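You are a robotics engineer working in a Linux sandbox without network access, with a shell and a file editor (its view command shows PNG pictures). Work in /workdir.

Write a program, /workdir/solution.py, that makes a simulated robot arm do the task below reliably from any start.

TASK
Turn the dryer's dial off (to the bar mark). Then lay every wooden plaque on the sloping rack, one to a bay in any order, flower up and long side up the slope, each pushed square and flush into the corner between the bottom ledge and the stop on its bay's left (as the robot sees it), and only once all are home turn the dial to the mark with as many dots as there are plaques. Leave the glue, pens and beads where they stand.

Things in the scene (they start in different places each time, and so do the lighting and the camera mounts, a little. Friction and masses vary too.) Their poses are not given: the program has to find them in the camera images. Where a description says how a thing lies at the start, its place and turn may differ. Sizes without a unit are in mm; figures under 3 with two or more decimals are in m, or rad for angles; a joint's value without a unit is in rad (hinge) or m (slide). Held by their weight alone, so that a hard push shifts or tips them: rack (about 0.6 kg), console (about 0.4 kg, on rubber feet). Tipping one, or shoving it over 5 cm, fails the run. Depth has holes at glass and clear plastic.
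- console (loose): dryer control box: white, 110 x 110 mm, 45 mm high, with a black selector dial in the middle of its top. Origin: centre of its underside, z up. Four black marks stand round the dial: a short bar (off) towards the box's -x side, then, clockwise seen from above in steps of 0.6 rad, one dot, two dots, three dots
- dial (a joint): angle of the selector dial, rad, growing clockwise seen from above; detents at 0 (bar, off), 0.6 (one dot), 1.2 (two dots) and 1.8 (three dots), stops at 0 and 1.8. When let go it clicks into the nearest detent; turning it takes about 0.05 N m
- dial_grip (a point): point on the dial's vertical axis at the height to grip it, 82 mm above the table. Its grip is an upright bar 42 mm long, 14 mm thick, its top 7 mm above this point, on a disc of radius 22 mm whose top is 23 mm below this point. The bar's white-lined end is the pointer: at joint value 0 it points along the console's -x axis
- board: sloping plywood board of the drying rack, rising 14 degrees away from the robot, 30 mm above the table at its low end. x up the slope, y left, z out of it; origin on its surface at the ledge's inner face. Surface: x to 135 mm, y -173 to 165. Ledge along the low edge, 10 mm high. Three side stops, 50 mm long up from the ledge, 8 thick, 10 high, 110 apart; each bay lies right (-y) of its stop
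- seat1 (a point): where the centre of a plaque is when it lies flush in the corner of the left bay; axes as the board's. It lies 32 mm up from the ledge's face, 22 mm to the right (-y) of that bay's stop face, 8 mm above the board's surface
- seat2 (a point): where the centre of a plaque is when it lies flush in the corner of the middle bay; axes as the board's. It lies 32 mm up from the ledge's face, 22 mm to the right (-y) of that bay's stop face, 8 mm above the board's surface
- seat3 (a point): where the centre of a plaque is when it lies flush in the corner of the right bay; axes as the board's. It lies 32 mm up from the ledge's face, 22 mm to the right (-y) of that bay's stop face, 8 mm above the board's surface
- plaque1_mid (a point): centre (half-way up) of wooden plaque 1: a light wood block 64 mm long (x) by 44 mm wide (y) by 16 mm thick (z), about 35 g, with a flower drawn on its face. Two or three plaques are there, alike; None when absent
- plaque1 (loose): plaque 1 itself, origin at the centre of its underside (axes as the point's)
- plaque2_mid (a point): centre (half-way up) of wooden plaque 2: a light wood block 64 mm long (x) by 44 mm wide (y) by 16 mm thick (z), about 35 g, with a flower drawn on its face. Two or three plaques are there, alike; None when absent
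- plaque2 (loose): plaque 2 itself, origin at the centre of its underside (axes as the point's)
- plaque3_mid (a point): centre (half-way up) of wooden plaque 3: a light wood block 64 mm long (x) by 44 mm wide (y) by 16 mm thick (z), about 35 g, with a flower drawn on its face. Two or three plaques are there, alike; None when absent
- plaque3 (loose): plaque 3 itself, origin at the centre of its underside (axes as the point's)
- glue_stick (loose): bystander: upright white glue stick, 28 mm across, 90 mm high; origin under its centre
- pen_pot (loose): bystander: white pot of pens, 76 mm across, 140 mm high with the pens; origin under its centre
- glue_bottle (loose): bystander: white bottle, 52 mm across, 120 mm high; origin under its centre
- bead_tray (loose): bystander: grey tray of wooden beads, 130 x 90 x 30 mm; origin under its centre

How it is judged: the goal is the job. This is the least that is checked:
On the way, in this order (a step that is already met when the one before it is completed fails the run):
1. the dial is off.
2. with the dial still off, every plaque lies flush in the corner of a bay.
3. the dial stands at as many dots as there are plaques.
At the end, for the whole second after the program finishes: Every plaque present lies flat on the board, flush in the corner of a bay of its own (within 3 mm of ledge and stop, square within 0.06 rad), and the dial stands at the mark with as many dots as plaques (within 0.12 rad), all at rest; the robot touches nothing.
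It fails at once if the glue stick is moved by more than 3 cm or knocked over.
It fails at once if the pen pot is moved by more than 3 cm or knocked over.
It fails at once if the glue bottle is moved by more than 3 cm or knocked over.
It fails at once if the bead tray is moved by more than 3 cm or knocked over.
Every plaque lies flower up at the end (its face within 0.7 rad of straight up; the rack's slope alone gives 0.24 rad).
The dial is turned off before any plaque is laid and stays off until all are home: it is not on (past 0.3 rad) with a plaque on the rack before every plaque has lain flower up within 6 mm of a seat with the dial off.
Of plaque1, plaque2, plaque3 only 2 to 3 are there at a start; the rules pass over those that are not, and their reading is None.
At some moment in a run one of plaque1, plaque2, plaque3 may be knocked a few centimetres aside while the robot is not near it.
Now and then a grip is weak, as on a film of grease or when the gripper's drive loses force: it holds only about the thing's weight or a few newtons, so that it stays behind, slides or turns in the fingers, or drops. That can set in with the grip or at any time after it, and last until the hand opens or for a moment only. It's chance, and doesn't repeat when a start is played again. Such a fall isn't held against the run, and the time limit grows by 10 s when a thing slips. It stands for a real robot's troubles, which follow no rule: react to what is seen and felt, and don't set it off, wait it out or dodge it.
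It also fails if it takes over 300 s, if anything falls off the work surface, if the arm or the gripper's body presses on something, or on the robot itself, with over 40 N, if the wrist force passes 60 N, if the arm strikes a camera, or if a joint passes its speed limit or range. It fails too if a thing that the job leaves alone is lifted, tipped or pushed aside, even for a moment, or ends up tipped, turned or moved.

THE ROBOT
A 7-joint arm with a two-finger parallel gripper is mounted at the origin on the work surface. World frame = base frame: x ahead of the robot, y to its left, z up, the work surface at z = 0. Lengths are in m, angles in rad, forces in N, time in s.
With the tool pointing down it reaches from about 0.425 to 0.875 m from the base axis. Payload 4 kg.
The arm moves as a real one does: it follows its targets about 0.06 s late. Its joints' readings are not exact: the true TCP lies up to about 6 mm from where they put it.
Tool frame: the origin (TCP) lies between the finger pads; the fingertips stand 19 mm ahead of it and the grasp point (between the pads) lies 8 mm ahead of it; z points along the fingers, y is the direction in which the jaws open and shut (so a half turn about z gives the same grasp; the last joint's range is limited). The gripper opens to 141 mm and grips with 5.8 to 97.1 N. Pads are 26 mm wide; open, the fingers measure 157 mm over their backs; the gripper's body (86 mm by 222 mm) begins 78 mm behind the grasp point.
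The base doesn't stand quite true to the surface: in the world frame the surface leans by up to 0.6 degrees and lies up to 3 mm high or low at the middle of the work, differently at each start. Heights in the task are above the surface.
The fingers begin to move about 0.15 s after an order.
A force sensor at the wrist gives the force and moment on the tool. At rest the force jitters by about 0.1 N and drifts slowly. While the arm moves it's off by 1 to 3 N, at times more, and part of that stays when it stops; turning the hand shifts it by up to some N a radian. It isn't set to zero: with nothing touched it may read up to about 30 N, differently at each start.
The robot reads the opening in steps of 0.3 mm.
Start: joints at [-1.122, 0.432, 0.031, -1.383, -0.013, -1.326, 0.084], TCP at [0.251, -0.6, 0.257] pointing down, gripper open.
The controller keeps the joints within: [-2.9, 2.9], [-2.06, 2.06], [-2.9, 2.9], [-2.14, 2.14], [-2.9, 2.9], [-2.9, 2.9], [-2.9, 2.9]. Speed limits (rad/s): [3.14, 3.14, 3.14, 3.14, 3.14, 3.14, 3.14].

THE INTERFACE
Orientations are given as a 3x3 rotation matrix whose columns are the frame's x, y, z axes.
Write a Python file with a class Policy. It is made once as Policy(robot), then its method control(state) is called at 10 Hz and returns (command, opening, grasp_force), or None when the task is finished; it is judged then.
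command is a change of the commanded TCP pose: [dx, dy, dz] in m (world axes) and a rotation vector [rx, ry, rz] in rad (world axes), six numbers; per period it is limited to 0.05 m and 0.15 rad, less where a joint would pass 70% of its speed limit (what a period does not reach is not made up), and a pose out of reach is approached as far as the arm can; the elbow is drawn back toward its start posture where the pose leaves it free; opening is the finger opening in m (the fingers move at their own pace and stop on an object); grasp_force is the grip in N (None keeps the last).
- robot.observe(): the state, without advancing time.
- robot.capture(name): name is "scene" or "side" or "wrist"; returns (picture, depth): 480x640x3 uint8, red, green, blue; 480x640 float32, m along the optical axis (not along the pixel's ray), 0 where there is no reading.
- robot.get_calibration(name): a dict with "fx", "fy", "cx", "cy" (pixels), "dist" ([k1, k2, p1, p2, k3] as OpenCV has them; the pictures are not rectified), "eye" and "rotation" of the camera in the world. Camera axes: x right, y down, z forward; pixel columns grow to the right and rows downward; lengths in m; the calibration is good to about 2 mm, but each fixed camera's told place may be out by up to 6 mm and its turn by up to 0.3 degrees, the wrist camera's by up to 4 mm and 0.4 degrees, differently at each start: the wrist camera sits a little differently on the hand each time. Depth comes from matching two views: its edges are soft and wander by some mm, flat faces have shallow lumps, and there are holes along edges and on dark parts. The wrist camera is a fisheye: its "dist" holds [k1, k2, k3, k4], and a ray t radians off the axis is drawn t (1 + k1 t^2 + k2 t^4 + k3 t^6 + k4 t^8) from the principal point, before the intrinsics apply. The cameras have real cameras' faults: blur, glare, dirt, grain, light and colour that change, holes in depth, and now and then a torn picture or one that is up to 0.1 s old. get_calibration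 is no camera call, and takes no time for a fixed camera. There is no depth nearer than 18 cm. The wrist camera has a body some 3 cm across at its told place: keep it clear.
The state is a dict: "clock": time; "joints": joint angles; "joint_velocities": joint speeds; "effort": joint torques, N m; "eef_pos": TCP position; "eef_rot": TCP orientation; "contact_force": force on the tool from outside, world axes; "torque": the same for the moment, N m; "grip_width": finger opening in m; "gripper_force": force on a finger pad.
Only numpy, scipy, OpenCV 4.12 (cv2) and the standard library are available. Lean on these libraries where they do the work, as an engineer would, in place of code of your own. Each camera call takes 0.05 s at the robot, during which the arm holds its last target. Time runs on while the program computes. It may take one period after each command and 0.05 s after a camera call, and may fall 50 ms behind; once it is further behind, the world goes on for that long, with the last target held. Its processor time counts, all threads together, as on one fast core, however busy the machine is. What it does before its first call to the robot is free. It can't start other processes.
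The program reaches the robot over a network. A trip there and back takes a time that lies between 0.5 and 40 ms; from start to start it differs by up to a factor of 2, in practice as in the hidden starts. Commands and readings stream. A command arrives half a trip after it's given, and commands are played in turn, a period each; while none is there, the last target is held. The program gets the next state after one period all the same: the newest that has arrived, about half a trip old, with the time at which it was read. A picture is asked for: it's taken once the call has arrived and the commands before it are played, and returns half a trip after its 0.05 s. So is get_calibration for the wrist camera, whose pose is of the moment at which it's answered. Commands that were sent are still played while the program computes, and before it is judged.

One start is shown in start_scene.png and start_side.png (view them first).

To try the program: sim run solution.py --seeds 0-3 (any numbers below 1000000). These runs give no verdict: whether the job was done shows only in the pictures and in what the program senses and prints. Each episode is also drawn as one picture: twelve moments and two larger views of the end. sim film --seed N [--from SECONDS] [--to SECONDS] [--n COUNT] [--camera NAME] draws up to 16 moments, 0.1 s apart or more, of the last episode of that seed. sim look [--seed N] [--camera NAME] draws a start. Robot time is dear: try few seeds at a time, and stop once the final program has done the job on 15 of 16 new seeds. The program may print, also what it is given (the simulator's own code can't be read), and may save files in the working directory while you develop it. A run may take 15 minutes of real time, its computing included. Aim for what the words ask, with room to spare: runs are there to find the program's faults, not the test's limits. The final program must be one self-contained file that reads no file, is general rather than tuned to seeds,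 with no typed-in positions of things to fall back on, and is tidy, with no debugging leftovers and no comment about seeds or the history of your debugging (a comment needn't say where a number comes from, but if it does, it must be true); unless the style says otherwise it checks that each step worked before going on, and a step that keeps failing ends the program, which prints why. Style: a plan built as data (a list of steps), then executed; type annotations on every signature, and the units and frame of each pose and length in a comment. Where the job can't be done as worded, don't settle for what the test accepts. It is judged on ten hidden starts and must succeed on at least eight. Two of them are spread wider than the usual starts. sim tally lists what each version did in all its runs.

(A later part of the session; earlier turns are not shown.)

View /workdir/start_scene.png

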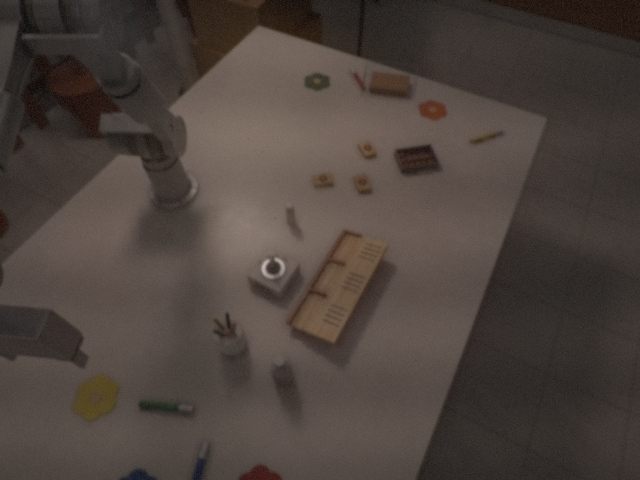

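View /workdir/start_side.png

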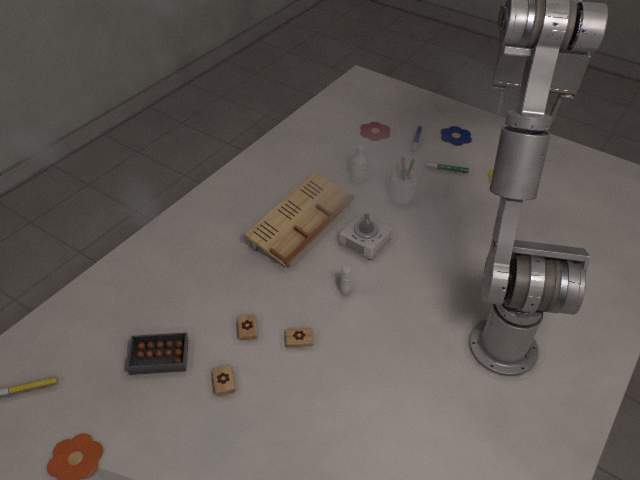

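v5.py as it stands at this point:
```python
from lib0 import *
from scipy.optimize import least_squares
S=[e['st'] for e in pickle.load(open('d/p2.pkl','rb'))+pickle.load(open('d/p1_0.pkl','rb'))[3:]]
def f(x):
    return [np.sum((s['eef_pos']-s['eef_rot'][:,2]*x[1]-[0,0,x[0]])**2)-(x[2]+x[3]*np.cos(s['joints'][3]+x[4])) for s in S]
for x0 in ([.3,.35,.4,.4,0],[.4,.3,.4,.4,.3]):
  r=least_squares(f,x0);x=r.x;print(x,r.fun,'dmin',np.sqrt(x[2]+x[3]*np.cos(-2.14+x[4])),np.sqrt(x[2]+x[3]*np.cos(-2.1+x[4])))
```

```bash
cd /workdir; cat > solution.py <<'E'
"""Turn the dryer off, lay the plaques flush in the rack's bays, set the dial to their number.

Everything is found with the wrist camera: a sweep maps the table, and close looks fit drawn
patterns (slots, dial marks, flower) to rectified pictures. Contacts are made by touch.

Units are m, rad, N and s. Poses and points are in the world frame unless a comment says otherwise.
Frames of things (z is always out of the named face):
  table    on the work surface
  console  centre of the box's top, the off mark towards -x
  board    on the board at the ledge's inner face, x up the slope, y left
  plaque   centre of the flower face, x along the long side
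"""
from __future__ import annotations

from collections import Counter
from collections.abc import Callable, Generator, Iterable
from dataclasses import dataclass
from functools import partial
from itertools import product
from typing import Any, TypeVar

import cv2
import numpy as np
from scipy.spatial.transform import Rotation

T = TypeVar("T")
Array = np.ndarray
Command = tuple[Array, float, float]  # TCP pose change (world), opening in m, grip in N
Motion = Generator[Command, None, T]  # yields one command per period, then returns a result
Pattern = Callable[[Array, Array], Array]  # value at (x, y), m in a thing's frame; NaN = ignore

# Robot. Lengths in m, tool frame unless noted.
PERIOD = 0.1  # s
TIP = 0.019  # fingertips ahead of the TCP
PAD_HALF = 0.013  # half a finger's width (x)
FINGER = 0.008  # a finger's thickness (y)
BODY = (0.043, 0.111, -0.070)  # half size in x and y, z of its front
SLIDE = (0.015, 0.045, -0.045)  # a finger's slide: half size in x, length beyond the pad, front z
WIDE_OPEN = 0.141
WRIST_BACK = 0.34  # wrist centre behind the TCP
SHOULDER_HEIGHT = 0.26  # world z
WRIST_NEAREST = 0.458  # least shoulder-to-wrist distance that keeps the elbow off its limit
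MAX_SPIN = 2.55  # rad, hand's turn from facing outward that keeps the last joint in range
GRIP_FORCE = 25.0  # N
BUMP_FORCE = 20.0  # N, a change this large in a free move is a collision
MARGIN = 0.015  # m, room kept round the hand in free moves

# Things. Lengths in m, each in its own frame.
PLAQUE = np.array([0.064, 0.044, 0.016])
SLOPE = np.radians(14.0)
BOARD_LOW = 0.030  # height above the table at the ledge
BOARD_X, BOARD_Y = (-0.010, 0.135), (-0.173, 0.165)
SEAT_X, SEATS_Y = 0.032, (0.135, 0.025, -0.085)  # centres of seated plaques, left bay first
SLOT_X, SLOTS_Y = 0.098, (0.008, -0.008, -0.024, -0.040)  # slot centres; y is from a bay's seat
CONSOLE_HALF, CONSOLE_HEIGHT = 0.055, 0.045
MARK_RADIUS = 0.046
BAR_TOP, BAR_THICKNESS = 0.044, 0.014  # the dial's grip
DETENT = 0.6  # rad between marks

# The job.
SWEEP_RADIUS, SWEEP_HEIGHT = 0.38, 0.24  # m, TCP from the base axis and above the base
SWEEP_AZIMUTHS = (-0.85, -0.45, -0.05, 0.35, 0.75, 1.1)  # rad about the base axis
TIP_HEIGHT = 0.004  # m, fingertips above the surface when gripping or pushing a plaque
HOVER = 0.038  # m, the hand's height above a grip or push before and after it
HOME_GAP, HOME_SKEW = 0.0015, 0.035  # m off the seat per axis, rad off square


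class StepError(Exception):
    """A step's check failed; the message says why."""


# ---------------------------------------------------------------- geometry

@dataclass(frozen=True, eq=False)
class Pose:
    """A frame: origin p (m) and axes R (columns), both in its parent frame."""
    p: Array
    R: Array

    def moved(self, x: float = 0.0, y: float = 0.0, z: float = 0.0) -> Pose:
        """Shifted along its own axes (m)."""
        return Pose(self.p + self.R @ (x, y, z), self.R)

    def shifted(self, offset: Array) -> Pose:
        """Shifted along the parent's axes (m)."""
        return Pose(self.p + offset, self.R)

    def turned(self, axis: str, angle: float) -> Pose:
        """Turned about one of its own axes (rad)."""
        return Pose(self.p, self.R @ Rotation.from_euler(axis, angle).as_matrix())

    def local(self, points: Array) -> Array:
        return (points - self.p) @ self.R

    def world(self, points: Array) -> Array:
        return points @ self.R.T + self.p

    def seen_from(self, frame: Pose) -> Pose:
        return Pose(frame.local(self.p), frame.R.T @ self.R)

    def __matmul__(self, child: Pose) -> Pose:
        return Pose(self.world(child.p), self.R @ child.R)

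    @property
    def yaw(self) -> float:
        return float(np.arctan2(self.R[1, 0], self.R[0, 0]))

    @property
    def tilt(self) -> float:
        return float(np.arccos(np.clip(self.R[2, 2], -1.0, 1.0)))


WORLD = Pose(np.zeros(3), np.eye(3))
UP = np.array([0.0, 0.0, 1.0])


def distance(a: Pose, b: Pose) -> float:
    return float(np.linalg.norm(a.p - b.p))


def facing(surface: Pose) -> Pose:
    """The tool pose at a frame's origin that points into its face, x along x."""
    return surface.turned("x", np.pi)


def to_polar(tool: Pose) -> Array:
    """A tool pose as radius (m), azimuth, height (m), roll, outward lean and spin (rad)."""
    azimuth = np.arctan2(tool.p[1], tool.p[0])
    upright = facing(tool).seen_from(WORLD.turned("z", azimuth))
    angles = Rotation.from_matrix(upright.R).as_euler("XYZ")
    return np.array([np.hypot(*tool.p[:2]), azimuth, tool.p[2], *angles])


def from_polar(polar: Array) -> Pose:
    place = WORLD.turned("z", polar[1]).moved(x=polar[0], z=polar[2])
    return facing(Pose(place.p, place.R @ Rotation.from_euler("XYZ", polar[3:]).as_matrix()))


def spin(tool: Pose) -> float:
    return float(to_polar(tool)[5])


def within_reach(tool: Pose) -> Pose:
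    """The same TCP place, with the wrist leant outward if it would be too near the shoulder."""
    polar = to_polar(tool)
    while polar[4] < 0.6 and WRIST_NEAREST > np.hypot(
            polar[0] + WRIST_BACK * np.sin(polar[4]),
            polar[2] + WRIST_BACK * np.cos(polar[4]) - SHOULDER_HEIGHT):
        polar[4] += 0.005
    return from_polar(polar)


def box_gap(points: Array, half_x: float, span_y: tuple[float, float], front: float) -> float:
    """Least gap (m, negative inside) from tool-frame points to a pair of boxes mirrored in y
    that reach back from z = front without end."""
    x, y = np.abs(points[:, 0]), np.abs(points[:, 1])
    gaps = np.maximum.reduce([x - half_x, span_y[0] - y, y - span_y[1], points[:, 2] - front])
    return float(gaps.min(initial=1.0))


def body_gap(tool: Pose, opening: float, obstacles: Array) -> float:
    """Room (m) between the obstacle points and the gripper's body and slides."""
    points = tool.local(obstacles)
    return min(box_gap(points, BODY[0], (-1.0, BODY[1]), BODY[2]),
               box_gap(points, SLIDE[0], (-1.0, opening / 2 + SLIDE[1]), SLIDE[2]))


def hand_gap(tool: Pose, opening: float, loaded: bool, obstacles: Array) -> float:
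    """Room (m) between the obstacle points and the whole hand, with a plaque in it if loaded."""
    half_x, front = (PLAQUE[0] / 2 + 0.01, TIP + 0.01) if loaded else (PAD_HALF, TIP)
    fingers = box_gap(tool.local(obstacles), half_x, (-1.0, opening / 2 + FINGER), front)
    return min(fingers, body_gap(tool, opening, obstacles))


def fit_surface(points: Array, guess: Pose, half: tuple[float, float], band: float) -> Pose:
    """The guess laid onto the plane through the points within its x, y half sizes and z band (m)."""
    for tolerance in (band, band / 2, 0.003, 0.002):
        local = guess.local(points)
        local = local[(np.abs(local) < (*half, tolerance)).all(axis=1)]
        if len(local) < 40:
            raise StepError("too little depth on a surface")
        a, b, c = np.linalg.lstsq(np.c_[local[:, :2], np.ones(len(local))], local[:, 2], rcond=None)[0]
        guess = guess.moved(z=c).turned("x", np.arctan(b)).turned("y", -np.arctan(a))
    return guess


# ---------------------------------------------------------------- patterns

def grid(half: tuple[float, float], step: float) -> list[Array]:
    """x (along columns) and y (along rows) of a raster centred on a frame's origin, in m."""
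    return np.meshgrid(*(np.arange(-round(h / step), round(h / step) + 1) * step for h in half))


def inside(depth: Array) -> Array:
    """0 outside a shape, 1 inside, with a soft edge; depth is m inward from the outline."""
    return np.clip(0.5 + depth / 0.002, 0.0, 1.0)


def rectangle(x: Array, y: Array, half_x: float, half_y: float) -> Array:
    return inside(np.minimum(half_x - np.abs(x), half_y - np.abs(y)))


def disc(x: Array, y: Array, radius: float) -> Array:
    return inside(radius - np.hypot(x, y))


def into_turned(x: Array, y: Array, angle: float) -> tuple[Array, Array]:
    """Plane coordinates in axes that are turned anticlockwise by the angle."""
    return np.cos(angle) * x + np.sin(angle) * y, np.cos(angle) * y - np.sin(angle) * x


def rack_relief(x: Array, y: Array) -> Array:
    """Height (m) of the rack over the table, about the middle of its outline."""
    top = BOARD_LOW + (x + np.mean(BOARD_X)) * np.tan(SLOPE)
    return top * rectangle(x, y, np.ptp(BOARD_X) / 2, np.ptp(BOARD_Y) / 2)


def console_relief(x: Array, y: Array) -> Array:
    """Height (m) of the console over the table."""
    return CONSOLE_HEIGHT * rectangle(x, y, CONSOLE_HALF, CONSOLE_HALF) + 0.025 * disc(x, y, 0.022)


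def plaque_relief(x: Array, y: Array) -> Array:
    return np.where(np.hypot(x, y) < 0.044, rectangle(x, y, *PLAQUE[:2] / 2), np.nan)


def slots(x: Array, y: Array) -> Array:
    """The board's dark slots, about the point (SLOT_X, 0) of the board."""
    return sum(rectangle(x, y - seat - slot, 0.025, 0.002) for seat, slot in product(SEATS_Y, SLOTS_Y))


def dial_marks(x: Array, y: Array) -> Array:
    """The bar and the dots on the console's top."""
    marks = rectangle(x + MARK_RADIUS, y, 0.0015, 0.008)
    for dots in (1, 2, 3):
        u, v = into_turned(x, y, -dots * DETENT)
        for dot in np.arange(dots) - (dots - 1) / 2:
            marks = marks + disc(u + MARK_RADIUS, v - 0.0066 * dot, 0.0025)
    return np.where((np.abs(np.hypot(x, y) - MARK_RADIUS) < 0.006), marks, np.nan)


def flower(x: Array, y: Array) -> Array:
    """The six dark petals on a plaque's face."""
    petals = np.max([disc(x - 0.010 * np.cos(a), y - 0.010 * np.sin(a), 0.0056)
                     for a in np.arange(6) * np.pi / 3], axis=0)
    return np.where(np.hypot(x, y) < 0.020, petals, np.nan)


def flower_ring(x: Array, y: Array) -> Array:
    """The flower, whatever its turn."""
    return disc(x, y, 0.014) - disc(x, y, 0.0048)


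def search(image: Array, step: float, pattern: Pattern, half: tuple[float, float],
           angles: Iterable[float], method: int = cv2.TM_CCOEFF_NORMED) -> tuple[Pose, float]:
    """Best place and turn of a pattern in a centred raster: (pose in the raster's frame, score)."""
    x, y = grid(half, step)
    found = []
    for angle in angles:
        template = pattern(*into_turned(x, y, angle)).astype(np.float32)
        mask = np.isfinite(template).astype(np.uint8)
        scores = cv2.matchTemplate(image, np.nan_to_num(template), method, mask=None if mask.all() else mask)
        scores = np.nan_to_num(-scores if method == cv2.TM_SQDIFF else scores, nan=-1, posinf=-1, neginf=-1)
        _, score, _, cell = cv2.minMaxLoc(scores)
        found.append((score, angle, *(cell - (np.array(scores.shape[::-1]) - 1) / 2) * step))
    score, angle, dx, dy = max(found)
    return WORLD.moved(dx, dy).turned("z", angle), score


def align(image: Array, step: float, pattern: Pattern) -> tuple[Pose, float]:
    """Sub-pixel fit of a pattern that nearly matches a centred raster: (pose in it, correlation)."""
    centre = (np.array(image.shape[::-1]) - 1) / 2
    template = pattern(*grid(centre * step, step)).astype(np.float32)
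    try:
        score, warp = cv2.findTransformECC(
            np.nan_to_num(template), image, np.eye(2, 3, dtype=np.float32), cv2.MOTION_EUCLIDEAN,
            (cv2.TERM_CRITERIA_COUNT | cv2.TERM_CRITERIA_EPS, 30, 1e-5),
            np.isfinite(template).astype(np.uint8), 3)
    except cv2.error:
        return WORLD, 0.0
    shift = (warp @ (*centre, 1.0) - centre) * step
    return WORLD.moved(*shift).turned("z", np.arctan2(warp[1, 0], warp[0, 0])), score


# ---------------------------------------------------------------- seeing

class Lens:
    """The wrist camera's fisheye model."""

    def __init__(self, calibration: dict[str, Any]) -> None:
        self.K = np.array([[calibration["fx"], 0, calibration["cx"]],
                           [0, calibration["fy"], calibration["cy"]], [0, 0, 1]])
        self.dist = np.asarray(calibration["dist"], float)
        pixels = np.dstack(np.meshgrid(np.arange(640.0), np.arange(480.0)))
        flat = cv2.fisheye.undistortPoints(pixels.reshape(-1, 1, 2), self.K, self.dist).reshape(480, 640, 2)
        self.rays = np.dstack([flat, np.ones((480, 640))])  # camera frame, unit depth
        self.rays[np.linalg.norm(pixels - self.K[:2, 2], axis=2) > 1.2 * self.K[0, 0]] = np.nan

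    def project(self, points: Array) -> Array:
        """Pixels (column, row) of camera-frame points."""
        flat = (points[..., :2] / points[..., 2:]).reshape(-1, 1, 2)
        pixels = cv2.fisheye.distortPoints(flat, self.K, self.dist)
        return pixels.reshape(*points.shape[:-1], 2).astype(np.float32)


class View:
    """One wrist picture with its points (m, world; NaN without depth or on the hand itself)."""

    def __init__(self, lens: Lens, camera: Pose, tool: Pose, picture: Array, depth: Array) -> None:
        self.lens, self.camera, self.tool = lens, camera, tool
        self.shade = np.log(picture.astype(np.float32) + 4.0)  # edges look alike in light and shadow
        points = camera.world(lens.rays * np.where(depth > 0, depth, np.nan)[..., None])
        points[tool.local(points)[..., 2] < TIP + 0.012] = np.nan
        self.points = points.astype(np.float32)
        self.cloud = points[np.isfinite(points[..., 0])]

    def sample(self, layer: Array, frame: Pose, x: Array, y: Array,
               interpolation: int = cv2.INTER_CUBIC) -> Array:
        """A layer of the picture at the points (x, y), in m, of a frame's plane."""
        pixels = self.lens.project(self.camera.local(frame.world(np.dstack([x, y, np.zeros_like(x)]))))
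        return cv2.remap(layer, pixels, None, interpolation, borderMode=cv2.BORDER_REPLICATE)

    def darkness(self, frame: Pose, half: tuple[float, float], step: float) -> Array:
        return -self.sample(self.shade, frame, *grid(half, step)).mean(axis=2)

    def dark_lines(self, frame: Pose, half: tuple[float, float], step: float) -> Array:
        """Darkness of marks under 9 mm wide against what surrounds them."""
        kernel = cv2.getStructuringElement(cv2.MORPH_ELLIPSE, (round(0.009 / step) | 1,) * 2)
        return cv2.morphologyEx(self.darkness(frame, half, step), cv2.MORPH_TOPHAT, kernel)

    def seen_points(self, frame: Pose, half: tuple[float, float], step: float) -> Array:
        """The points (m, world) seen through a raster on a frame's plane."""
        return self.sample(self.points, frame, *grid(half, step), cv2.INTER_NEAREST)

    def near(self, frame: Pose, radius: float) -> Array:
        return self.cloud[np.linalg.norm(self.cloud - frame.p, axis=1) < radius]


def map_table(views: list[View]) -> tuple[Pose, Pose, Pose, Array]:
    """From the sweep: the table, rough board and console poses, and the points of all tall things."""
    half, step = (0.42, 0.7), 0.004  # m, table frame
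    cloud = np.concatenate([view.near(view.camera, 0.62) for view in views])
    table = fit_surface(cloud[::7], WORLD.moved(x=0.55), (0.25, 0.45), 0.016)
    local = table.local(cloud)
    local = local[(np.abs(local) < (*half, 0.2)).all(axis=1)]
    x, y = grid(half, step)
    column, row = np.rint((local[:, :2] - (x[0, 0], y[0, 0])) / step).astype(int).T
    heights = np.zeros(x.shape, np.float32)
    np.maximum.at(heights, (row, column), local[:, 2].astype(np.float32))
    tall = heights > 0.022
    tall &= cv2.boxFilter(tall.astype(np.float32), -1, (3, 3), normalize=False) > 2.5
    scenery = table.world(np.c_[x[tall], y[tall], heights[tall]])

    relief = np.minimum(cv2.medianBlur(heights, 3), 0.075)
    rack, _ = search(relief, step, rack_relief, (0.17, 0.2), np.arange(-1.0, 1.0, 0.04), cv2.TM_SQDIFF)
    console, _ = search(relief, step, console_relief, (0.072, 0.072), np.arange(0, 1.57, 0.1), cv2.TM_SQDIFF)
    board = (table @ rack).moved(-np.mean(BOARD_X), -np.mean(BOARD_Y), BOARD_LOW).turned("y", -SLOPE)
    return table, board, (table @ console).moved(z=CONSOLE_HEIGHT), scenery


def measure_board(view: View, guess: Pose) -> Pose:
    """The board's pose: its plane from depth, its place in that plane from the slots."""
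    middle = fit_surface(view.cloud, guess.moved(x=0.068), (0.058, 0.15), 0.012)
    frame, step = middle.moved(x=SLOT_X - 0.068), 0.001
    frame = frame @ search(view.dark_lines(frame, (0.054, 0.175), step), step, slots, (0.034, 0.155),
                           np.arange(-0.08, 0.081, 0.016))[0]
    fine, score = align(view.dark_lines(frame, (0.032, 0.155), step), step, slots)
    if score < 0.6:
        raise StepError(f"the rack's slots are not recognised (match {score:.2f})")
    return (frame @ fine).moved(x=-SLOT_X)


def measure_console(view: View, guess: Pose) -> Pose:
    """The console's pose: its height from depth, its place and turn from the marks."""
    top = guess.local(view.near(guess, 0.055))
    top = top[(np.hypot(top[:, 0], top[:, 1]) > 0.038) & (np.abs(top[:, 2]) < 0.012)]
    if len(top) < 40:
        raise StepError("the console's top is not where it was seen")
    frame, step = guess.moved(z=np.median(top[:, 2])), 0.001
    turns = (np.arange(4)[:, None] * np.pi / 2 + np.arange(-0.2, 0.21, 0.05)).ravel()
    frame = frame @ search(view.dark_lines(frame, (0.066, 0.066), step), step, dial_marks, (0.053, 0.053), turns)[0]
    fine, score = align(view.dark_lines(frame, (0.056, 0.056), step / 2), step / 2, dial_marks)
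    if score < 0.55:
        raise StepError(f"the dial's marks are not recognised (match {score:.2f})")
    return frame @ fine


def read_dial(view: View, console: Pose) -> float:
    """The dial's angle (rad, clockwise from off), from the white line on its grip."""
    angles = np.arange(-0.3, 3 * DETENT + 0.3, 0.02)
    along, across = np.meshgrid(np.linspace(-0.007, -0.018, 8), (-0.0042, 0.0, 0.0042))
    contrast = []
    for angle in angles:
        bar = console.moved(z=BAR_TOP).turned("z", -angle)
        left, line, right = view.sample(view.shade, bar, along, across).mean(axis=2)
        contrast.append(np.mean(line - np.maximum(left, right)))
    if max(contrast) < 0.08:
        raise StepError(f"the dial's pointer is not seen (contrast {max(contrast):.2f})")
    return float(angles[np.argmax(contrast)])


def outline_turn(view: View, plaque: Pose) -> float:
    """The small turn (rad) that best lays a plaque's sides on edges in the picture."""
    angles = np.arange(-0.15, 0.151, 0.005)
    strength = np.zeros(len(angles))
    for side in range(4):
        out, length = np.roll(PLAQUE[:2], side) / 2
        across, along = np.meshgrid(out + np.arange(-0.002, 0.0021, 0.0005), np.linspace(-0.85, 0.85, 24) * length)
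        x, y = np.concatenate([into_turned(across, along, -a - side * np.pi / 2) for a in angles], axis=1)
        profile = view.sample(view.shade, plaque, x, y).reshape(len(angles), *across.shape, 3).mean(axis=1)
        strength += np.linalg.norm(profile[:, 2:] - profile[:, :-2], axis=2).max(axis=1)
    return float(angles[np.argmax(cv2.GaussianBlur(strength, (1, 9), 0))])


def measure_plaque(view: View, guess: Pose) -> Pose | None:
    """The pose of the plaque whose flower is at the guess, or None if it is not a plaque."""
    points, step = view.near(guess, 0.05), 0.002
    try:
        frame = fit_surface(points, guess, (0.015, 0.015), 0.010)
        heights = frame.local(view.seen_points(frame, (0.05, 0.05), step))[..., 2]
        level = np.nan_to_num(np.clip(1.5 - np.abs(heights) / 0.005, 0, 1)).astype(np.float32)
        outline, fit = search(level, step, plaque_relief, (0.044, 0.044), np.arange(0, np.pi, 0.08))
        frame = fit_surface(points, frame.turned("z", outline.yaw), (0.027, 0.017), 0.006)
    except StepError:
        return None
    step = 0.0005
    frame = frame @ search(view.darkness(frame, (0.026, 0.026), 2 * step), 2 * step, flower, (0.02, 0.02), [0.0])[0]
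    fine, likeness = align(view.darkness(frame, (0.023, 0.023), step), step, flower)
    if fit < 0.5 or likeness < 0.7:
        return None
    frame = frame @ fine
    return frame.turned("z", outline_turn(view, frame))


def find_plaques(view: View, table: Pose, radius: float) -> list[Pose]:
    """The flower-up plaques within a radius (m) of the spot under the camera."""
    below = table.local(view.camera.p)
    frame, half, step = table.moved(below[0], below[1], 0.03), (radius, radius), 0.002
    ring = flower_ring(*grid((0.018, 0.018), step)).astype(np.float32)
    image = view.darkness(frame, half, step)
    scores = np.pad(cv2.matchTemplate(image, ring, cv2.TM_CCOEFF_NORMED), len(ring) // 2)
    peaks = (scores > 0.55) & (scores == cv2.dilate(scores, np.ones((15, 15), np.uint8)))
    points = view.seen_points(frame, half, step)
    plaques = []
    for row, column in np.argwhere(peaks):
        patch = points[row - 4:row + 5, column - 4:column + 5].reshape(-1, 3)
        patch = patch[np.isfinite(patch[:, 0])]
        if len(patch) < 10:
            continue
        height = np.median(table.local(patch)[:, 2])
        if 0.008 < height < 0.11:
            ray = frame.moved(*(np.array([column, row]) - len(scores) // 2) * step).p - view.camera.p
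            centre = view.camera.p + ray * (below[2] - height) / (below[2] - 0.03)
            plaques.append(measure_plaque(view, Pose(centre, table.R)))
    return [plaque for plaque in plaques if plaque is not None]


def has_gone(view: View, plaque: Pose) -> bool:
    """Whether the view shows bare ground where the plaque was."""
    heights = plaque.local(view.seen_points(plaque, (0.01, 0.01), 0.002))[..., 2]
    return bool(np.mean(heights < -0.009) > 0.5)


# ---------------------------------------------------------------- moving

class Arm:
    """Motions of the arm and gripper, each a generator of commands."""

    def __init__(self, state: dict[str, Any]) -> None:
        self.state = state
        self.target = self.pose  # the commanded TCP pose, as far as it is known
        self.opening = WIDE_OPEN  # m
        self.load: float | None = None  # m, width of the plaque being carried

    @property
    def pose(self) -> Pose:
        return Pose(np.array(self.state["eef_pos"]), np.array(self.state["eef_rot"]))

    @property
    def force(self) -> Array:
        """N, world axes, not zeroed."""
        return np.array(self.state["contact_force"])

    def command(self, goal: Pose) -> Command:
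        turn = Rotation.from_matrix(goal.R @ self.target.R.T).as_rotvec()
        change, self.target = np.r_[goal.p - self.target.p, turn], goal
        return change, self.opening, GRIP_FORCE

    def hold(self, periods: int) -> Motion[Array]:
        """Stand still; returns the mean force (N, world)."""
        forces = []
        for _ in range(periods):
            yield self.command(self.target)
            forces.append(self.force)
        return np.mean(forces, axis=0)

    def glide(self, goal: Pose, speed: float = 0.25, turn_rate: float = 0.9) -> Motion[None]:
        """Move smoothly round the base axis to the goal, at these mean speeds (m/s, rad/s)."""
        start = to_polar(self.target)
        way = to_polar(goal) - start
        length = np.linalg.norm(way[:3] * (1.0, start[0], 1.0))
        angle = np.linalg.norm(way[3:]) + abs(way[1])
        if length < 0.0002 and angle < 0.001:
            return
        periods = int(max(length / speed, angle / turn_rate, 2.5 * np.sqrt(length)) / PERIOD) + 1
        unloaded = self.force
        for s in np.arange(1, periods + 1) / periods:
            yield self.command(from_polar(start + way * s * s * (3 - 2 * s)))
            if self.load is not None and self.state["grip_width"] < self.load - 0.01:
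                raise StepError("the plaque slipped out of the fingers")
            if np.linalg.norm(self.force - unloaded) > BUMP_FORCE:
                raise StepError("the hand bumped into something")

    def settle(self) -> Motion[None]:
        """Come to rest in free space, and make up what the arm falls short of its target."""
        goal = self.target
        for _ in range(3):
            yield from self.hold(3)
            miss = Rotation.from_matrix(goal.R @ self.pose.R.T).magnitude()
            if distance(goal, self.pose) < 0.0015 and miss < 0.008:
                return
            yield from self.hold(2)
            self.target = self.pose
            yield from self.glide(goal)
        if distance(goal, self.pose) > 0.006:
            raise StepError("the arm cannot reach its goal")

    def lift_needed(self, poses: list[Pose], opening: float, obstacles: Array) -> float:
        """How far (m) the poses must be raised for the hand to be clear at all of them."""
        lift = 0.0
        for pose in poses:
            while hand_gap(pose.shifted(UP * lift), opening, self.load is not None, obstacles) < MARGIN:
                lift += 0.005
        return lift

    def travel(self, goal: Pose, opening: float, obstacles: Array) -> Motion[None]:
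        """Go up, across and down to the goal, no higher than the obstacle points demand."""
        start, end = to_polar(self.target), to_polar(goal)
        start[2] = end[2] = max(start[2], end[2])
        count = int(distance(self.target, goal) / 0.015 + abs(end[5] - start[5]) / 0.12) + 2
        way = [from_polar(polar) for polar in np.linspace(start, end, count)]
        lift = UP * self.lift_needed(way, max(opening, self.state["grip_width"]), obstacles)
        yield from self.glide(way[0].shifted(lift))
        self.opening = opening
        yield from self.glide(way[-1].shifted(lift))
        yield from self.glide(goal)
        yield from self.settle()

    def feel(self, direction: Array, expected: float, doubt: float, speed: float,
             threshold: float) -> Motion[bool]:
        """Advance along a unit direction (world) until it is resisted with the threshold force (N).

        The contact is due after `expected` m, give or take `doubt` m; that stretch is taken at
        `speed` m/s. Returns whether there was contact, and leaves the arm not pressing.
        """
        start, done, touched = self.target, 0.0, False
        for end, pace, limit in ((expected - doubt, 0.03, 3 * threshold), (expected + doubt, speed, threshold)):
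            free = yield from self.hold(2)
            while done < end and not touched:
                done = min(end, done + pace * PERIOD)
                yield self.command(start.shifted(direction * done))
                if (free - self.force) @ direction > limit:
                    touched = (free - (yield from self.hold(1))) @ direction > limit
            if touched:
                yield self.command(start.shifted(direction * ((self.pose.p - start.p) @ direction)))
                break
        return touched

    def touch_down(self, expected: float) -> Motion[None]:
        """Advance the fingers by about `expected` m until they touch, then back off a little."""
        if not (yield from self.feel(self.target.R[:, 2], expected, 0.008, 0.007, 2.0)):
            raise StepError("no surface was felt under the fingers")
        yield from self.glide(self.target.moved(z=-TIP_HEIGHT))
        yield from self.hold(1)

    def set_jaws(self, opening: float) -> Motion[float]:
        """Move the fingers until they stop; returns the gap between them (m)."""
        self.opening = opening
        yield from self.hold(3)
        for _ in range(15):
            before = self.state["grip_width"]
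            yield from self.hold(1)
            if abs(self.state["grip_width"] - before) < 0.0004:
                break
        return self.state["grip_width"]

    def let_go(self) -> Motion[None]:
        """Loosen the fingers and draw them back clear of what they held."""
        self.load = None
        yield from self.set_jaws(min(self.state["grip_width"] + 0.009, WIDE_OPEN))
        yield from self.glide(self.target.moved(z=-HOVER), speed=0.08)


# ---------------------------------------------------------------- the job

@dataclass(frozen=True)
class Step:
    """One step of the plan. Its action checks its own result and raises StepError if it is bad."""
    name: str
    action: Callable[[], Motion[None]]
    resume_at: str | None = None  # the step to go back to on failure; None repeats this one
    tries: int = 4


@dataclass(frozen=True)
class Transfer:
    """How to move a plaque: tool poses with the fingertips down on the surface at either end."""
    pick: Pose
    place: Pose
    width: float  # m, of the plaque between the jaws


class Policy:
    def __init__(self, robot: Any) -> None:
        self.robot = robot
        self.arm = Arm(robot.observe())
        self.lens = Lens(robot.get_calibration("wrist"))
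        self.mount_error = np.zeros(3)  # m, tool frame: true minus told place of the camera
        self.table = self.board = self.console = WORLD  # set by the sweep
        self.scenery = np.empty((0, 3))  # m, world: points on the tops of tall things
        self.plaques: list[Pose] = []  # as last seen
        self.count = 0
        self.dial: int | None = None  # the mark last read, 0 = off
        self.attempt = 0  # failures so far of the running step; it varies the viewpoints
        self.program = self.run()

    def control(self, state: dict[str, Any]) -> Command | None:
        self.arm.state = state
        return next(self.program, None)

    # ---- plan

    def scouting_plan(self) -> list[Step]:
        return [Step("map the table", self.map_scene),
                Step("centre the camera", self.centre_camera)]

    def job_plan(self) -> list[Step]:
        plan = [Step("dial off", partial(self.set_dial, 0), tries=5),
                Step("find the rack", self.find_rack)]
        for bay in range(self.count):
            lay = f"lay a plaque in bay {bay + 1}"
            plan += [Step(lay, partial(self.lay, bay), tries=7),
                     Step(f"push home in bay {bay + 1}", partial(self.push_home, bay), lay, tries=5)]
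        return plan + [Step("check all are home", self.check_rack, "dial off"),
                       Step(f"dial to {self.count} dots", partial(self.set_dial, self.count), tries=5),
                       Step("check all are still home", self.check_rack, "dial off")]

    def run(self) -> Motion[None]:
        yield from self.arm.hold(4)
        self.arm.target = self.arm.pose
        if (yield from self.execute(self.scouting_plan())) and (yield from self.execute(self.job_plan())):
            self.say("job done")

    def execute(self, plan: list[Step]) -> Motion[bool]:
        """Run the steps in order; returns False once one has used up its tries."""
        names = [step.name for step in plan]
        failures: Counter[str] = Counter()
        index = 0
        while index < len(plan):
            step = plan[index]
            self.attempt = failures[step.name]
            try:
                yield from step.action()
                index += 1
            except StepError as error:
                failures[step.name] += 1
                self.say(f"'{step.name}' failed: {error}")
                yield from self.back_off()
                if failures[step.name] == step.tries:
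                    self.say(f"giving up: '{step.name}' failed {step.tries} times")
                    return False
                index = names.index(step.resume_at or step.name)
        return True

    def back_off(self) -> Motion[None]:
        """After a failure, free the hand and note where a dropped plaque should be sought."""
        arm = self.arm
        if arm.load is not None:
            x, y, _ = self.table.local(arm.pose.p)
            self.plaques.append(self.table.moved(x, y, PLAQUE[2]))
        arm.load = None
        yield from arm.set_jaws(min(arm.state["grip_width"] + 0.009, WIDE_OPEN))
        arm.target = arm.pose
        for _ in range(8):
            yield arm.command(arm.target.shifted(UP * 0.005))

    def say(self, message: str) -> None:
        print(f"{self.arm.state['clock']:6.1f} s  {message}")

    # ---- looking

    def obstacles(self) -> Array:
        """Points (m, world) on the tops of the tall things and of the plaques."""
        x, y = grid(PLAQUE[:2] / 2, 0.008)
        face = np.c_[x.ravel(), y.ravel(), np.zeros(x.size)]
        return np.concatenate([self.scenery] + [plaque.world(face) for plaque in self.plaques])

    def snap(self) -> View:
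        """The median of three pictures, which drops a torn one. The arm must be at rest."""
        pictures, depths = zip(*(self.robot.capture("wrist") for _ in range(3)))
        picture, depth = (np.maximum(np.minimum(a, b), np.minimum(np.maximum(a, b), c))
                          for a, b, c in (pictures, depths))
        told, tool = self.robot.get_calibration("wrist"), self.arm.pose
        camera = Pose(told["eye"] + tool.R @ self.mount_error, np.array(told["rotation"]))
        return View(self.lens, camera, tool, picture, depth)

    def look(self, tool: Pose, opening: float = 0.09) -> Motion[View]:
        """A view from this tool pose, raised if things are in the way and shifted on a retry."""
        aside = 0.02 * min(self.attempt, 1) * np.array([np.cos(2.4 * self.attempt), np.sin(2.4 * self.attempt), 0])
        tool, obstacles = within_reach(tool.shifted(aside)), self.obstacles()
        tool = tool.shifted(UP * self.arm.lift_needed([tool], opening, obstacles))
        yield from self.arm.travel(tool, opening, obstacles)
        yield from self.arm.hold(1)
        return self.snap()

    def note_plaques(self, view: View, radius: float = 0.25) -> list[Pose]:
        """Bring the list of plaques up to date; returns those measured in this view."""
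        seen = find_plaques(view, self.table, radius)
        self.plaques = seen + [old for old in self.plaques if not has_gone(view, old)
                               and all(distance(old, new) > 0.04 for new in seen)]
        return seen

    def sweep(self) -> Motion[list[View]]:
        """Views from an arc high over the work, taken from its nearer end."""
        azimuths = SWEEP_AZIMUTHS[::1 if self.arm.pose.p[1] < 0 else -1]
        views = []
        for azimuth in azimuths:
            tool = from_polar(np.array([SWEEP_RADIUS, azimuth, SWEEP_HEIGHT, 0, 0, 0]))
            views.append((yield from self.look(tool, WIDE_OPEN)))
        return views

    def list_plaques(self, views: list[View]) -> None:
        self.plaques = []
        for view in views:
            self.note_plaques(view, 0.36)

    def map_scene(self) -> Motion[None]:
        views = yield from self.sweep()
        self.table, self.board, self.console, self.scenery = map_table(views)
        self.list_plaques(views)
        self.count = len(self.plaques)
        if self.count not in (2, 3):
            raise StepError(f"{self.count} plaques were seen, not two or three")
        self.say(f"{self.count} plaques found")

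    def over_dial(self, turn: float) -> Pose:
        """The tool pose for looking at the dial, spun by `turn` (rad) from facing outward."""
        x, y, z = self.console.moved(z=0.09).p
        return from_polar(np.array([np.hypot(x, y), np.arctan2(y, x), z, 0, 0, turn]))

    def centre_camera(self) -> Motion[None]:
        """Find the camera's sideways mounting error: it shifts the console as the hand turns."""
        self.mount_error = np.zeros(3)
        places, axes = [], []
        for turn in (np.pi / 2, -np.pi / 2):
            view = yield from self.look(self.over_dial(turn), WIDE_OPEN)
            self.console = measure_console(view, self.console)
            places.append(self.console.p)
            axes.append(view.tool.R[:, :2])
        error = np.linalg.lstsq(axes[0] - axes[1], places[1] - places[0], rcond=None)[0]
        if np.linalg.norm(error) > 0.01:
            raise StepError("two views of the console disagree")
        self.mount_error = np.r_[error, 0.0]

    # ---- dial

    def look_at_dial(self) -> Motion[int]:
        """Measure the console afresh; returns the mark that the dial stands at."""
        turn = float(np.clip(spin(self.arm.target), -MAX_SPIN, MAX_SPIN))
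        view = yield from self.look(self.over_dial(turn), WIDE_OPEN)
        self.console = measure_console(view, self.console)
        angle = read_dial(view, self.console)
        mark = int(np.clip(round(angle / DETENT), 0, 3))
        if abs(angle - mark * DETENT) > 0.2:
            raise StepError(f"the dial reads {angle:.2f} rad, between two marks")
        self.say(f"dial at mark {mark} ({angle:.2f} rad)")
        return mark

    def set_dial(self, mark: int) -> Motion[None]:
        if self.dial == mark:
            return
        self.dial = None
        found = yield from self.look_at_dial()
        if found != mark:
            yield from self.turn_dial(found * DETENT, mark * DETENT)
            found = yield from self.look_at_dial()
        if found != mark:
            raise StepError(f"the dial stands at mark {found}, not {mark}")
        self.dial = mark

    def turn_dial(self, start: float, end: float) -> Motion[None]:
        """Grip the bar and turn it between these dial angles (rad), yielding to side forces."""
        arm = self.arm
        swing = (end - start) - 0.04 * np.sign(end - start)  # short of the stops; the detent does the rest
        axis = self.console.moved(z=BAR_TOP - 0.017 + TIP)
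        grips = [facing(axis.turned("z", flip - start)) for flip in (0.0, np.pi)]
        grip = min(grips, key=lambda pose: abs(spin(pose) - swing / 2))
        yield from arm.travel(within_reach(grip).moved(z=-HOVER), 0.04, self.obstacles())
        yield from arm.glide(within_reach(grip), speed=0.04)
        yield from arm.settle()
        free = yield from arm.hold(2)
        width = yield from arm.set_jaws(0.0)
        if abs(width - BAR_THICKNESS) > 0.004:
            raise StepError(f"the fingers closed to {width * 1000:.0f} mm on the dial's grip")
        give = np.zeros(3)  # m, world
        for s in np.r_[np.zeros(3), np.linspace(0, 1, int(abs(swing) / 0.05) + 4), np.ones(3)]:
            side = (arm.force - free) * (1, 1, 0)
            give = np.clip(give + 0.00006 * (side - np.clip(side, -1.5, 1.5)), -0.004, 0.004)
            yield arm.command(within_reach(grip.turned("z", swing * s * s * (3 - 2 * s)).shifted(give)))
        yield from arm.let_go()

    # ---- plaques

    def seat(self, bay: int) -> Pose:
        """The pose of a plaque that is home in this bay."""
        return self.board.moved(SEAT_X, SEATS_Y[bay], PLAQUE[2])

    def seat_error(self, plaque: Pose, bay: int) -> tuple[float, float, float] | None:
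        """Gaps (m) to ledge and stop, and skew (rad), of a plaque that pushes can bring home here."""
        offset = plaque.seen_from(self.seat(bay))
        skew = (offset.yaw + np.pi / 2) % np.pi - np.pi / 2
        up, left, out = offset.p
        flat = abs(out) < 0.003 and offset.tilt < 0.08
        if flat and -0.003 < up < 0.028 and -0.003 < -left < 0.028 - 0.03 * abs(skew) and abs(skew) < 0.3:
            return up, -left, skew
        return None

    def error_in_bay(self, plaques: list[Pose], bay: int) -> tuple[float, float, float] | None:
        return next(filter(None, (self.seat_error(plaque, bay) for plaque in plaques)), None)

    def look_at_rack(self, y: float) -> Motion[list[Pose]]:
        """Measure the board from over this board y (m); returns the plaques in sight."""
        view = yield from self.look(facing(self.board.moved(0.005, y, 0.062)))
        self.board = measure_board(view, self.board)
        return self.note_plaques(view)

    def find_rack(self) -> Motion[None]:
        yield from self.look_at_rack(SEATS_Y[1])

    def loose_plaques(self, plaques: list[Pose]) -> list[Pose]:
        return [plaque for plaque in plaques
                if not any(self.seat_error(plaque, bay) for bay in range(self.count))]

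    def lay(self, bay: int) -> Motion[None]:
        """Fetch the nearest loose plaque and set it down in the bay, a little off the corner."""
        if not self.loose_plaques(self.plaques) and not self.error_in_bay(self.plaques, bay):
            self.list_plaques((yield from self.sweep()))
        if self.error_in_bay(self.plaques, bay):
            return
        if not self.loose_plaques(self.plaques):
            raise StepError("a plaque is missing or does not lie flower up")
        expected = min(self.loose_plaques(self.plaques), key=partial(distance, self.seat(bay)))
        x, y, z = expected.p
        view = yield from self.look(from_polar(np.array([np.hypot(x, y) - 0.035, np.arctan2(y, x), z + 0.075, 0, 0, 0])))
        self.plaques.remove(expected)
        seen = self.loose_plaques(self.note_plaques(view))
        if self.error_in_bay(self.plaques, bay):
            return
        plaque = min(seen, key=partial(distance, expected), default=None)
        if plaque is None or distance(plaque, expected) > 0.08:
            raise StepError("the plaque is not where it was expected")
        yield from self.carry(plaque, self.plan_transfer(plaque, view, bay))

    def plan_transfer(self, plaque: Pose, view: View, bay: int) -> Transfer:
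        """The grip with the most room at both ends; a plain one across the width if there is room."""
        around = plaque.local(view.near(plaque, 0.1))
        other = (np.abs(around[:, :2]) > PLAQUE[:2] / 2 + 0.005).any(axis=1)
        neighbours = plaque.world(around[other & (around[:, 2] > 0.007 - PLAQUE[2])])
        options = []
        for quarter, pitch, along, flip in product(range(4), (0.0, 0.25, -0.25), (0.0, 0.01, -0.01), (0.0, np.pi)):
            lengthwise = quarter % 2
            width = PLAQUE[1 - lengthwise]
            foot = plaque.turned("z", quarter * np.pi / 2).moved(along, 0, PAD_HALF * np.sin(abs(pitch)) - PLAQUE[2])
            pick = within_reach(facing(foot).turned("y", pitch).moved(z=-TIP))
            gaps = (0.017, -0.006) if lengthwise else (0.006, -0.017)  # m, board: room for the inner finger
            rest = self.seat(bay).moved(*gaps).turned("z", flip)
            place = within_reach(rest @ pick.moved(z=-TIP_HEIGHT).seen_from(plaque))
            turn = max(abs(spin(pick)), abs(spin(place)))
            if turn > MAX_SPIN:
                continue
            cost = 0.1 * lengthwise + 0.6 * abs(pitch) + 20 * abs(along) + 0.02 * (abs(spin(pick)) + abs(spin(place)))
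            options.append((cost, Transfer(pick, place, width)))
        best, best_score = None, -np.inf
        for cost, transfer in sorted(options, key=lambda option: option[0]):
            if 1.0 - cost <= best_score:
                break
            opening = transfer.width + 0.014
            body = min(body_gap(pose, opening, self.scenery) for pose in (transfer.pick, transfer.place))
            fingers = box_gap(transfer.pick.local(neighbours), PAD_HALF, (0.0, opening / 2 + FINGER), TIP)
            score = min(1.0, body / MARGIN, fingers / 0.005) - cost
            if body > 0.004 and score > best_score:
                best, best_score = transfer, score
        if best is None:
            raise StepError("there is no room for the hand round the plaque")
        return best

    def carry(self, plaque: Pose, transfer: Transfer) -> Motion[None]:
        arm = self.arm
        yield from arm.travel(transfer.pick.moved(z=-HOVER), transfer.width + 0.014, self.obstacles())
        yield from arm.touch_down(HOVER)
        width = yield from arm.set_jaws(0.0)
        if abs(width - transfer.width) > 0.004:
            raise StepError(f"the fingers closed to {width * 1000:.0f} mm on the plaque")
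        self.plaques.remove(plaque)
        arm.load = width
        yield from arm.glide(arm.target.moved(z=-HOVER), speed=0.08)
        yield from arm.travel(transfer.place.moved(z=-HOVER), 0.0, self.obstacles())
        if not (yield from arm.feel(arm.target.R[:, 2], HOVER, 0.009, 0.007, 2.0)):
            raise StepError("the board was not felt under the plaque")
        yield from arm.let_go()

    def is_home(self, error: tuple[float, float, float] | None) -> bool:
        return error is not None and max(map(abs, error[:2])) < HOME_GAP and abs(error[2]) < HOME_SKEW

    def push_home(self, bay: int) -> Motion[None]:
        """Push the plaque against stop and ledge, the wider gap first, until it is seen home."""
        for rounds_left in (2, 1, 0):
            error = self.error_in_bay((yield from self.look_at_rack(SEATS_Y[bay])), bay)
            if error is None:
                raise StepError("no plaque lies flat near the bay's corner")
            up, right, skew = error
            self.say(f"bay {bay + 1}: {up * 1000:.1f} mm off the ledge, {right * 1000:.1f} mm off the stop, "
                     f"{skew:.3f} rad off square")
            if self.is_home(error):
                return
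            if rounds_left:
                offset = np.array([up, -right])  # m, board axes, from the seat
                for axis in np.argsort(-np.abs(offset)):
                    yield from self.push(bay, axis, offset, skew)
                    offset[axis] = 0.0
        raise StepError("the plaque does not stay flush")

    def push(self, bay: int, axis: int, offset: Array, skew: float) -> Motion[None]:
        """Push the plaque at this offset from its seat to the ledge (axis 0) or the stop (axis 1)."""
        arm = self.arm
        direction = (-self.board.R[:, 0], self.board.R[:, 1])[axis]
        run_up = 0.006 + abs(np.sin(skew)) * PLAQUE[1 - axis] / 2  # m from the finger to the plaque's side
        centre = self.seat(bay).moved(*offset, TIP - PLAQUE[2])
        options = []
        for quarter in (0, 1, -1):
            edge_on = abs(quarter) == axis  # the edges of both fingers push, else the back of one
            opening, reach = (0.018, PAD_HALF) if edge_on else (0.0, FINGER)
            start = centre.shifted(-direction * (PLAQUE[axis] / 2 + reach + run_up))
            start = within_reach(facing(start.turned("z", quarter * np.pi / 2)))
            stroke = run_up + abs(offset[axis])
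            room = min(body_gap(start.shifted(direction * s), opening, self.scenery) for s in (0.0, stroke))
            if abs(spin(start)) < MAX_SPIN:
                options.append((room, start, opening, stroke))
        room, start, opening, stroke = max(options, key=lambda option: min(option[0], MARGIN))
        if room < 0.004:
            raise StepError("there is no room for the hand to push")
        yield from arm.travel(start.moved(z=-HOVER), opening, self.obstacles())
        yield from arm.touch_down(HOVER)
        yield from arm.feel(direction, stroke, 0.0035, 0.003, 1.3)
        yield from arm.glide(arm.target.shifted(-direction * 0.005))
        yield from arm.glide(arm.target.moved(z=-HOVER), speed=0.08)

    def check_rack(self) -> Motion[None]:
        seen = yield from self.look_at_rack(np.mean(SEATS_Y[:self.count]))
        for bay in range(self.count):
            if not self.is_home(self.error_in_bay(seen, bay)):
                raise StepError(f"the plaque in bay {bay + 1} is not home")
E
cat > t1.py <<'E'
import pickle,time,numpy as np,cv2
from solution import *
np.set_printoptions(precision=4,suppress=True,linewidth=150)
def mk(e,L): return View(L,Pose(e['c']['eye'],e['c']['rotation']),Pose(e['st']['eef_pos'],e['st']['eef_rot']),e['im'],e['d'])
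A=[e for e in pickle.load(open('d/p1_0.pkl','rb')) if e['n']=='wrist']; B=pickle.load(open('d/p2.pkl','rb'))
t=time.process_time();L=Lens(A[0]['c']);print('lens',time.process_time()-t)
t=time.process_time();V=[mk(e,L) for e in [A[1],A[2],A[3],A[5],B[0]]];print('views',time.process_time()-t)
t=time.process_time();tb,bd,co,sc=map_table(V);print(time.process_time()-t,tb.p,tb.R[:,2],bd.p,bd.yaw,co.p,co.yaw,len(sc))
for v in V+[mk(e,L) for e in B[7:]]:
    t=time.process_time();P=find_plaques(v,tb,.36);print(round(time.process_time()-t,2),[(p.p,round(p.yaw%np.pi,3),round(p.tilt,3)) for p in P])
for e in B[1:4]:
    v=mk(e,L);t=time.process_time();c=measure_console(v,co);print(c.p,c.yaw,read_dial(v,c),time.process_time()-t)
for e in B[4:7]:
    v=mk(e,L);t=time.process_time();c=measure_board(v,bd);print(c.p,c.yaw,c.tilt,time.process_time()-t)
E
python3 t1.py
```

```text
lens 0.082531884
views 0.17681145700000012
0.48949564700000003 [ 0.55    0.     -0.0024] [-0.0012 -0.0067  1.    ] [ 0.568  -0.0992  0.027 ] -0.0816922922618165 [ 0.3219 -0.2723  0.0405] 1.2999938449042707 4903
0.15 []
0.39 [(array([0.4694, 0.1048, 0.0148]), 1.271, 0.02), (array([0.5528, 0.1899, 0.0157]), 0.379, 0.028)]
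0.25 [(array([0.4673, 0.1068, 0.0146]), 1.248, 0.035), (array([0.5507, 0.1923, 0.0148]), 0.371, 0.028)]
0.32 [(array([0.4638, 0.1071, 0.0143]), 1.268, 0.023), (array([0.5472, 0.1923, 0.0146]), 0.377, 0.007), (array([0.3633, 0.2503, 0.0153]), 1.115, 0.022)]
0.36 []
0.15 [(array([0.5489, 0.1918, 0.0144]), 0.385, 0.004)]
0.26 [(array([0.5487, 0.1916, 0.014 ]), 0.389, 0.002)]
0.16 [(array([0.5475, 0.1921, 0.0142]), 0.383, 0.015)]
0.15 [(array([0.5477, 0.1917, 0.014 ]), 0.388, 0.006)]
[ 0.3186 -0.2743  0.0405] -0.3040341783216905 0.6200000000000008 0.31630668999999934
[ 0.3227 -0.2726  0.0407] -0.3010559296302736 0.6400000000000008 0.316366543
[ 0.3214 -0.2785  0.0405] -0.3015696579700372 0.6600000000000008 0.3106898170000001
[ 0.5661 -0.0992  0.026 ] -0.10267428515310963 0.24490907872445666 0.08416179099999965
[ 0.5666 -0.0996  0.0259] -0.10268395330899584 0.246065777518962 0.08444477799999994
[ 0.5656 -0.099   0.0256] -0.10375289737555066 0.24464502899052906 0.08334808599999999
```

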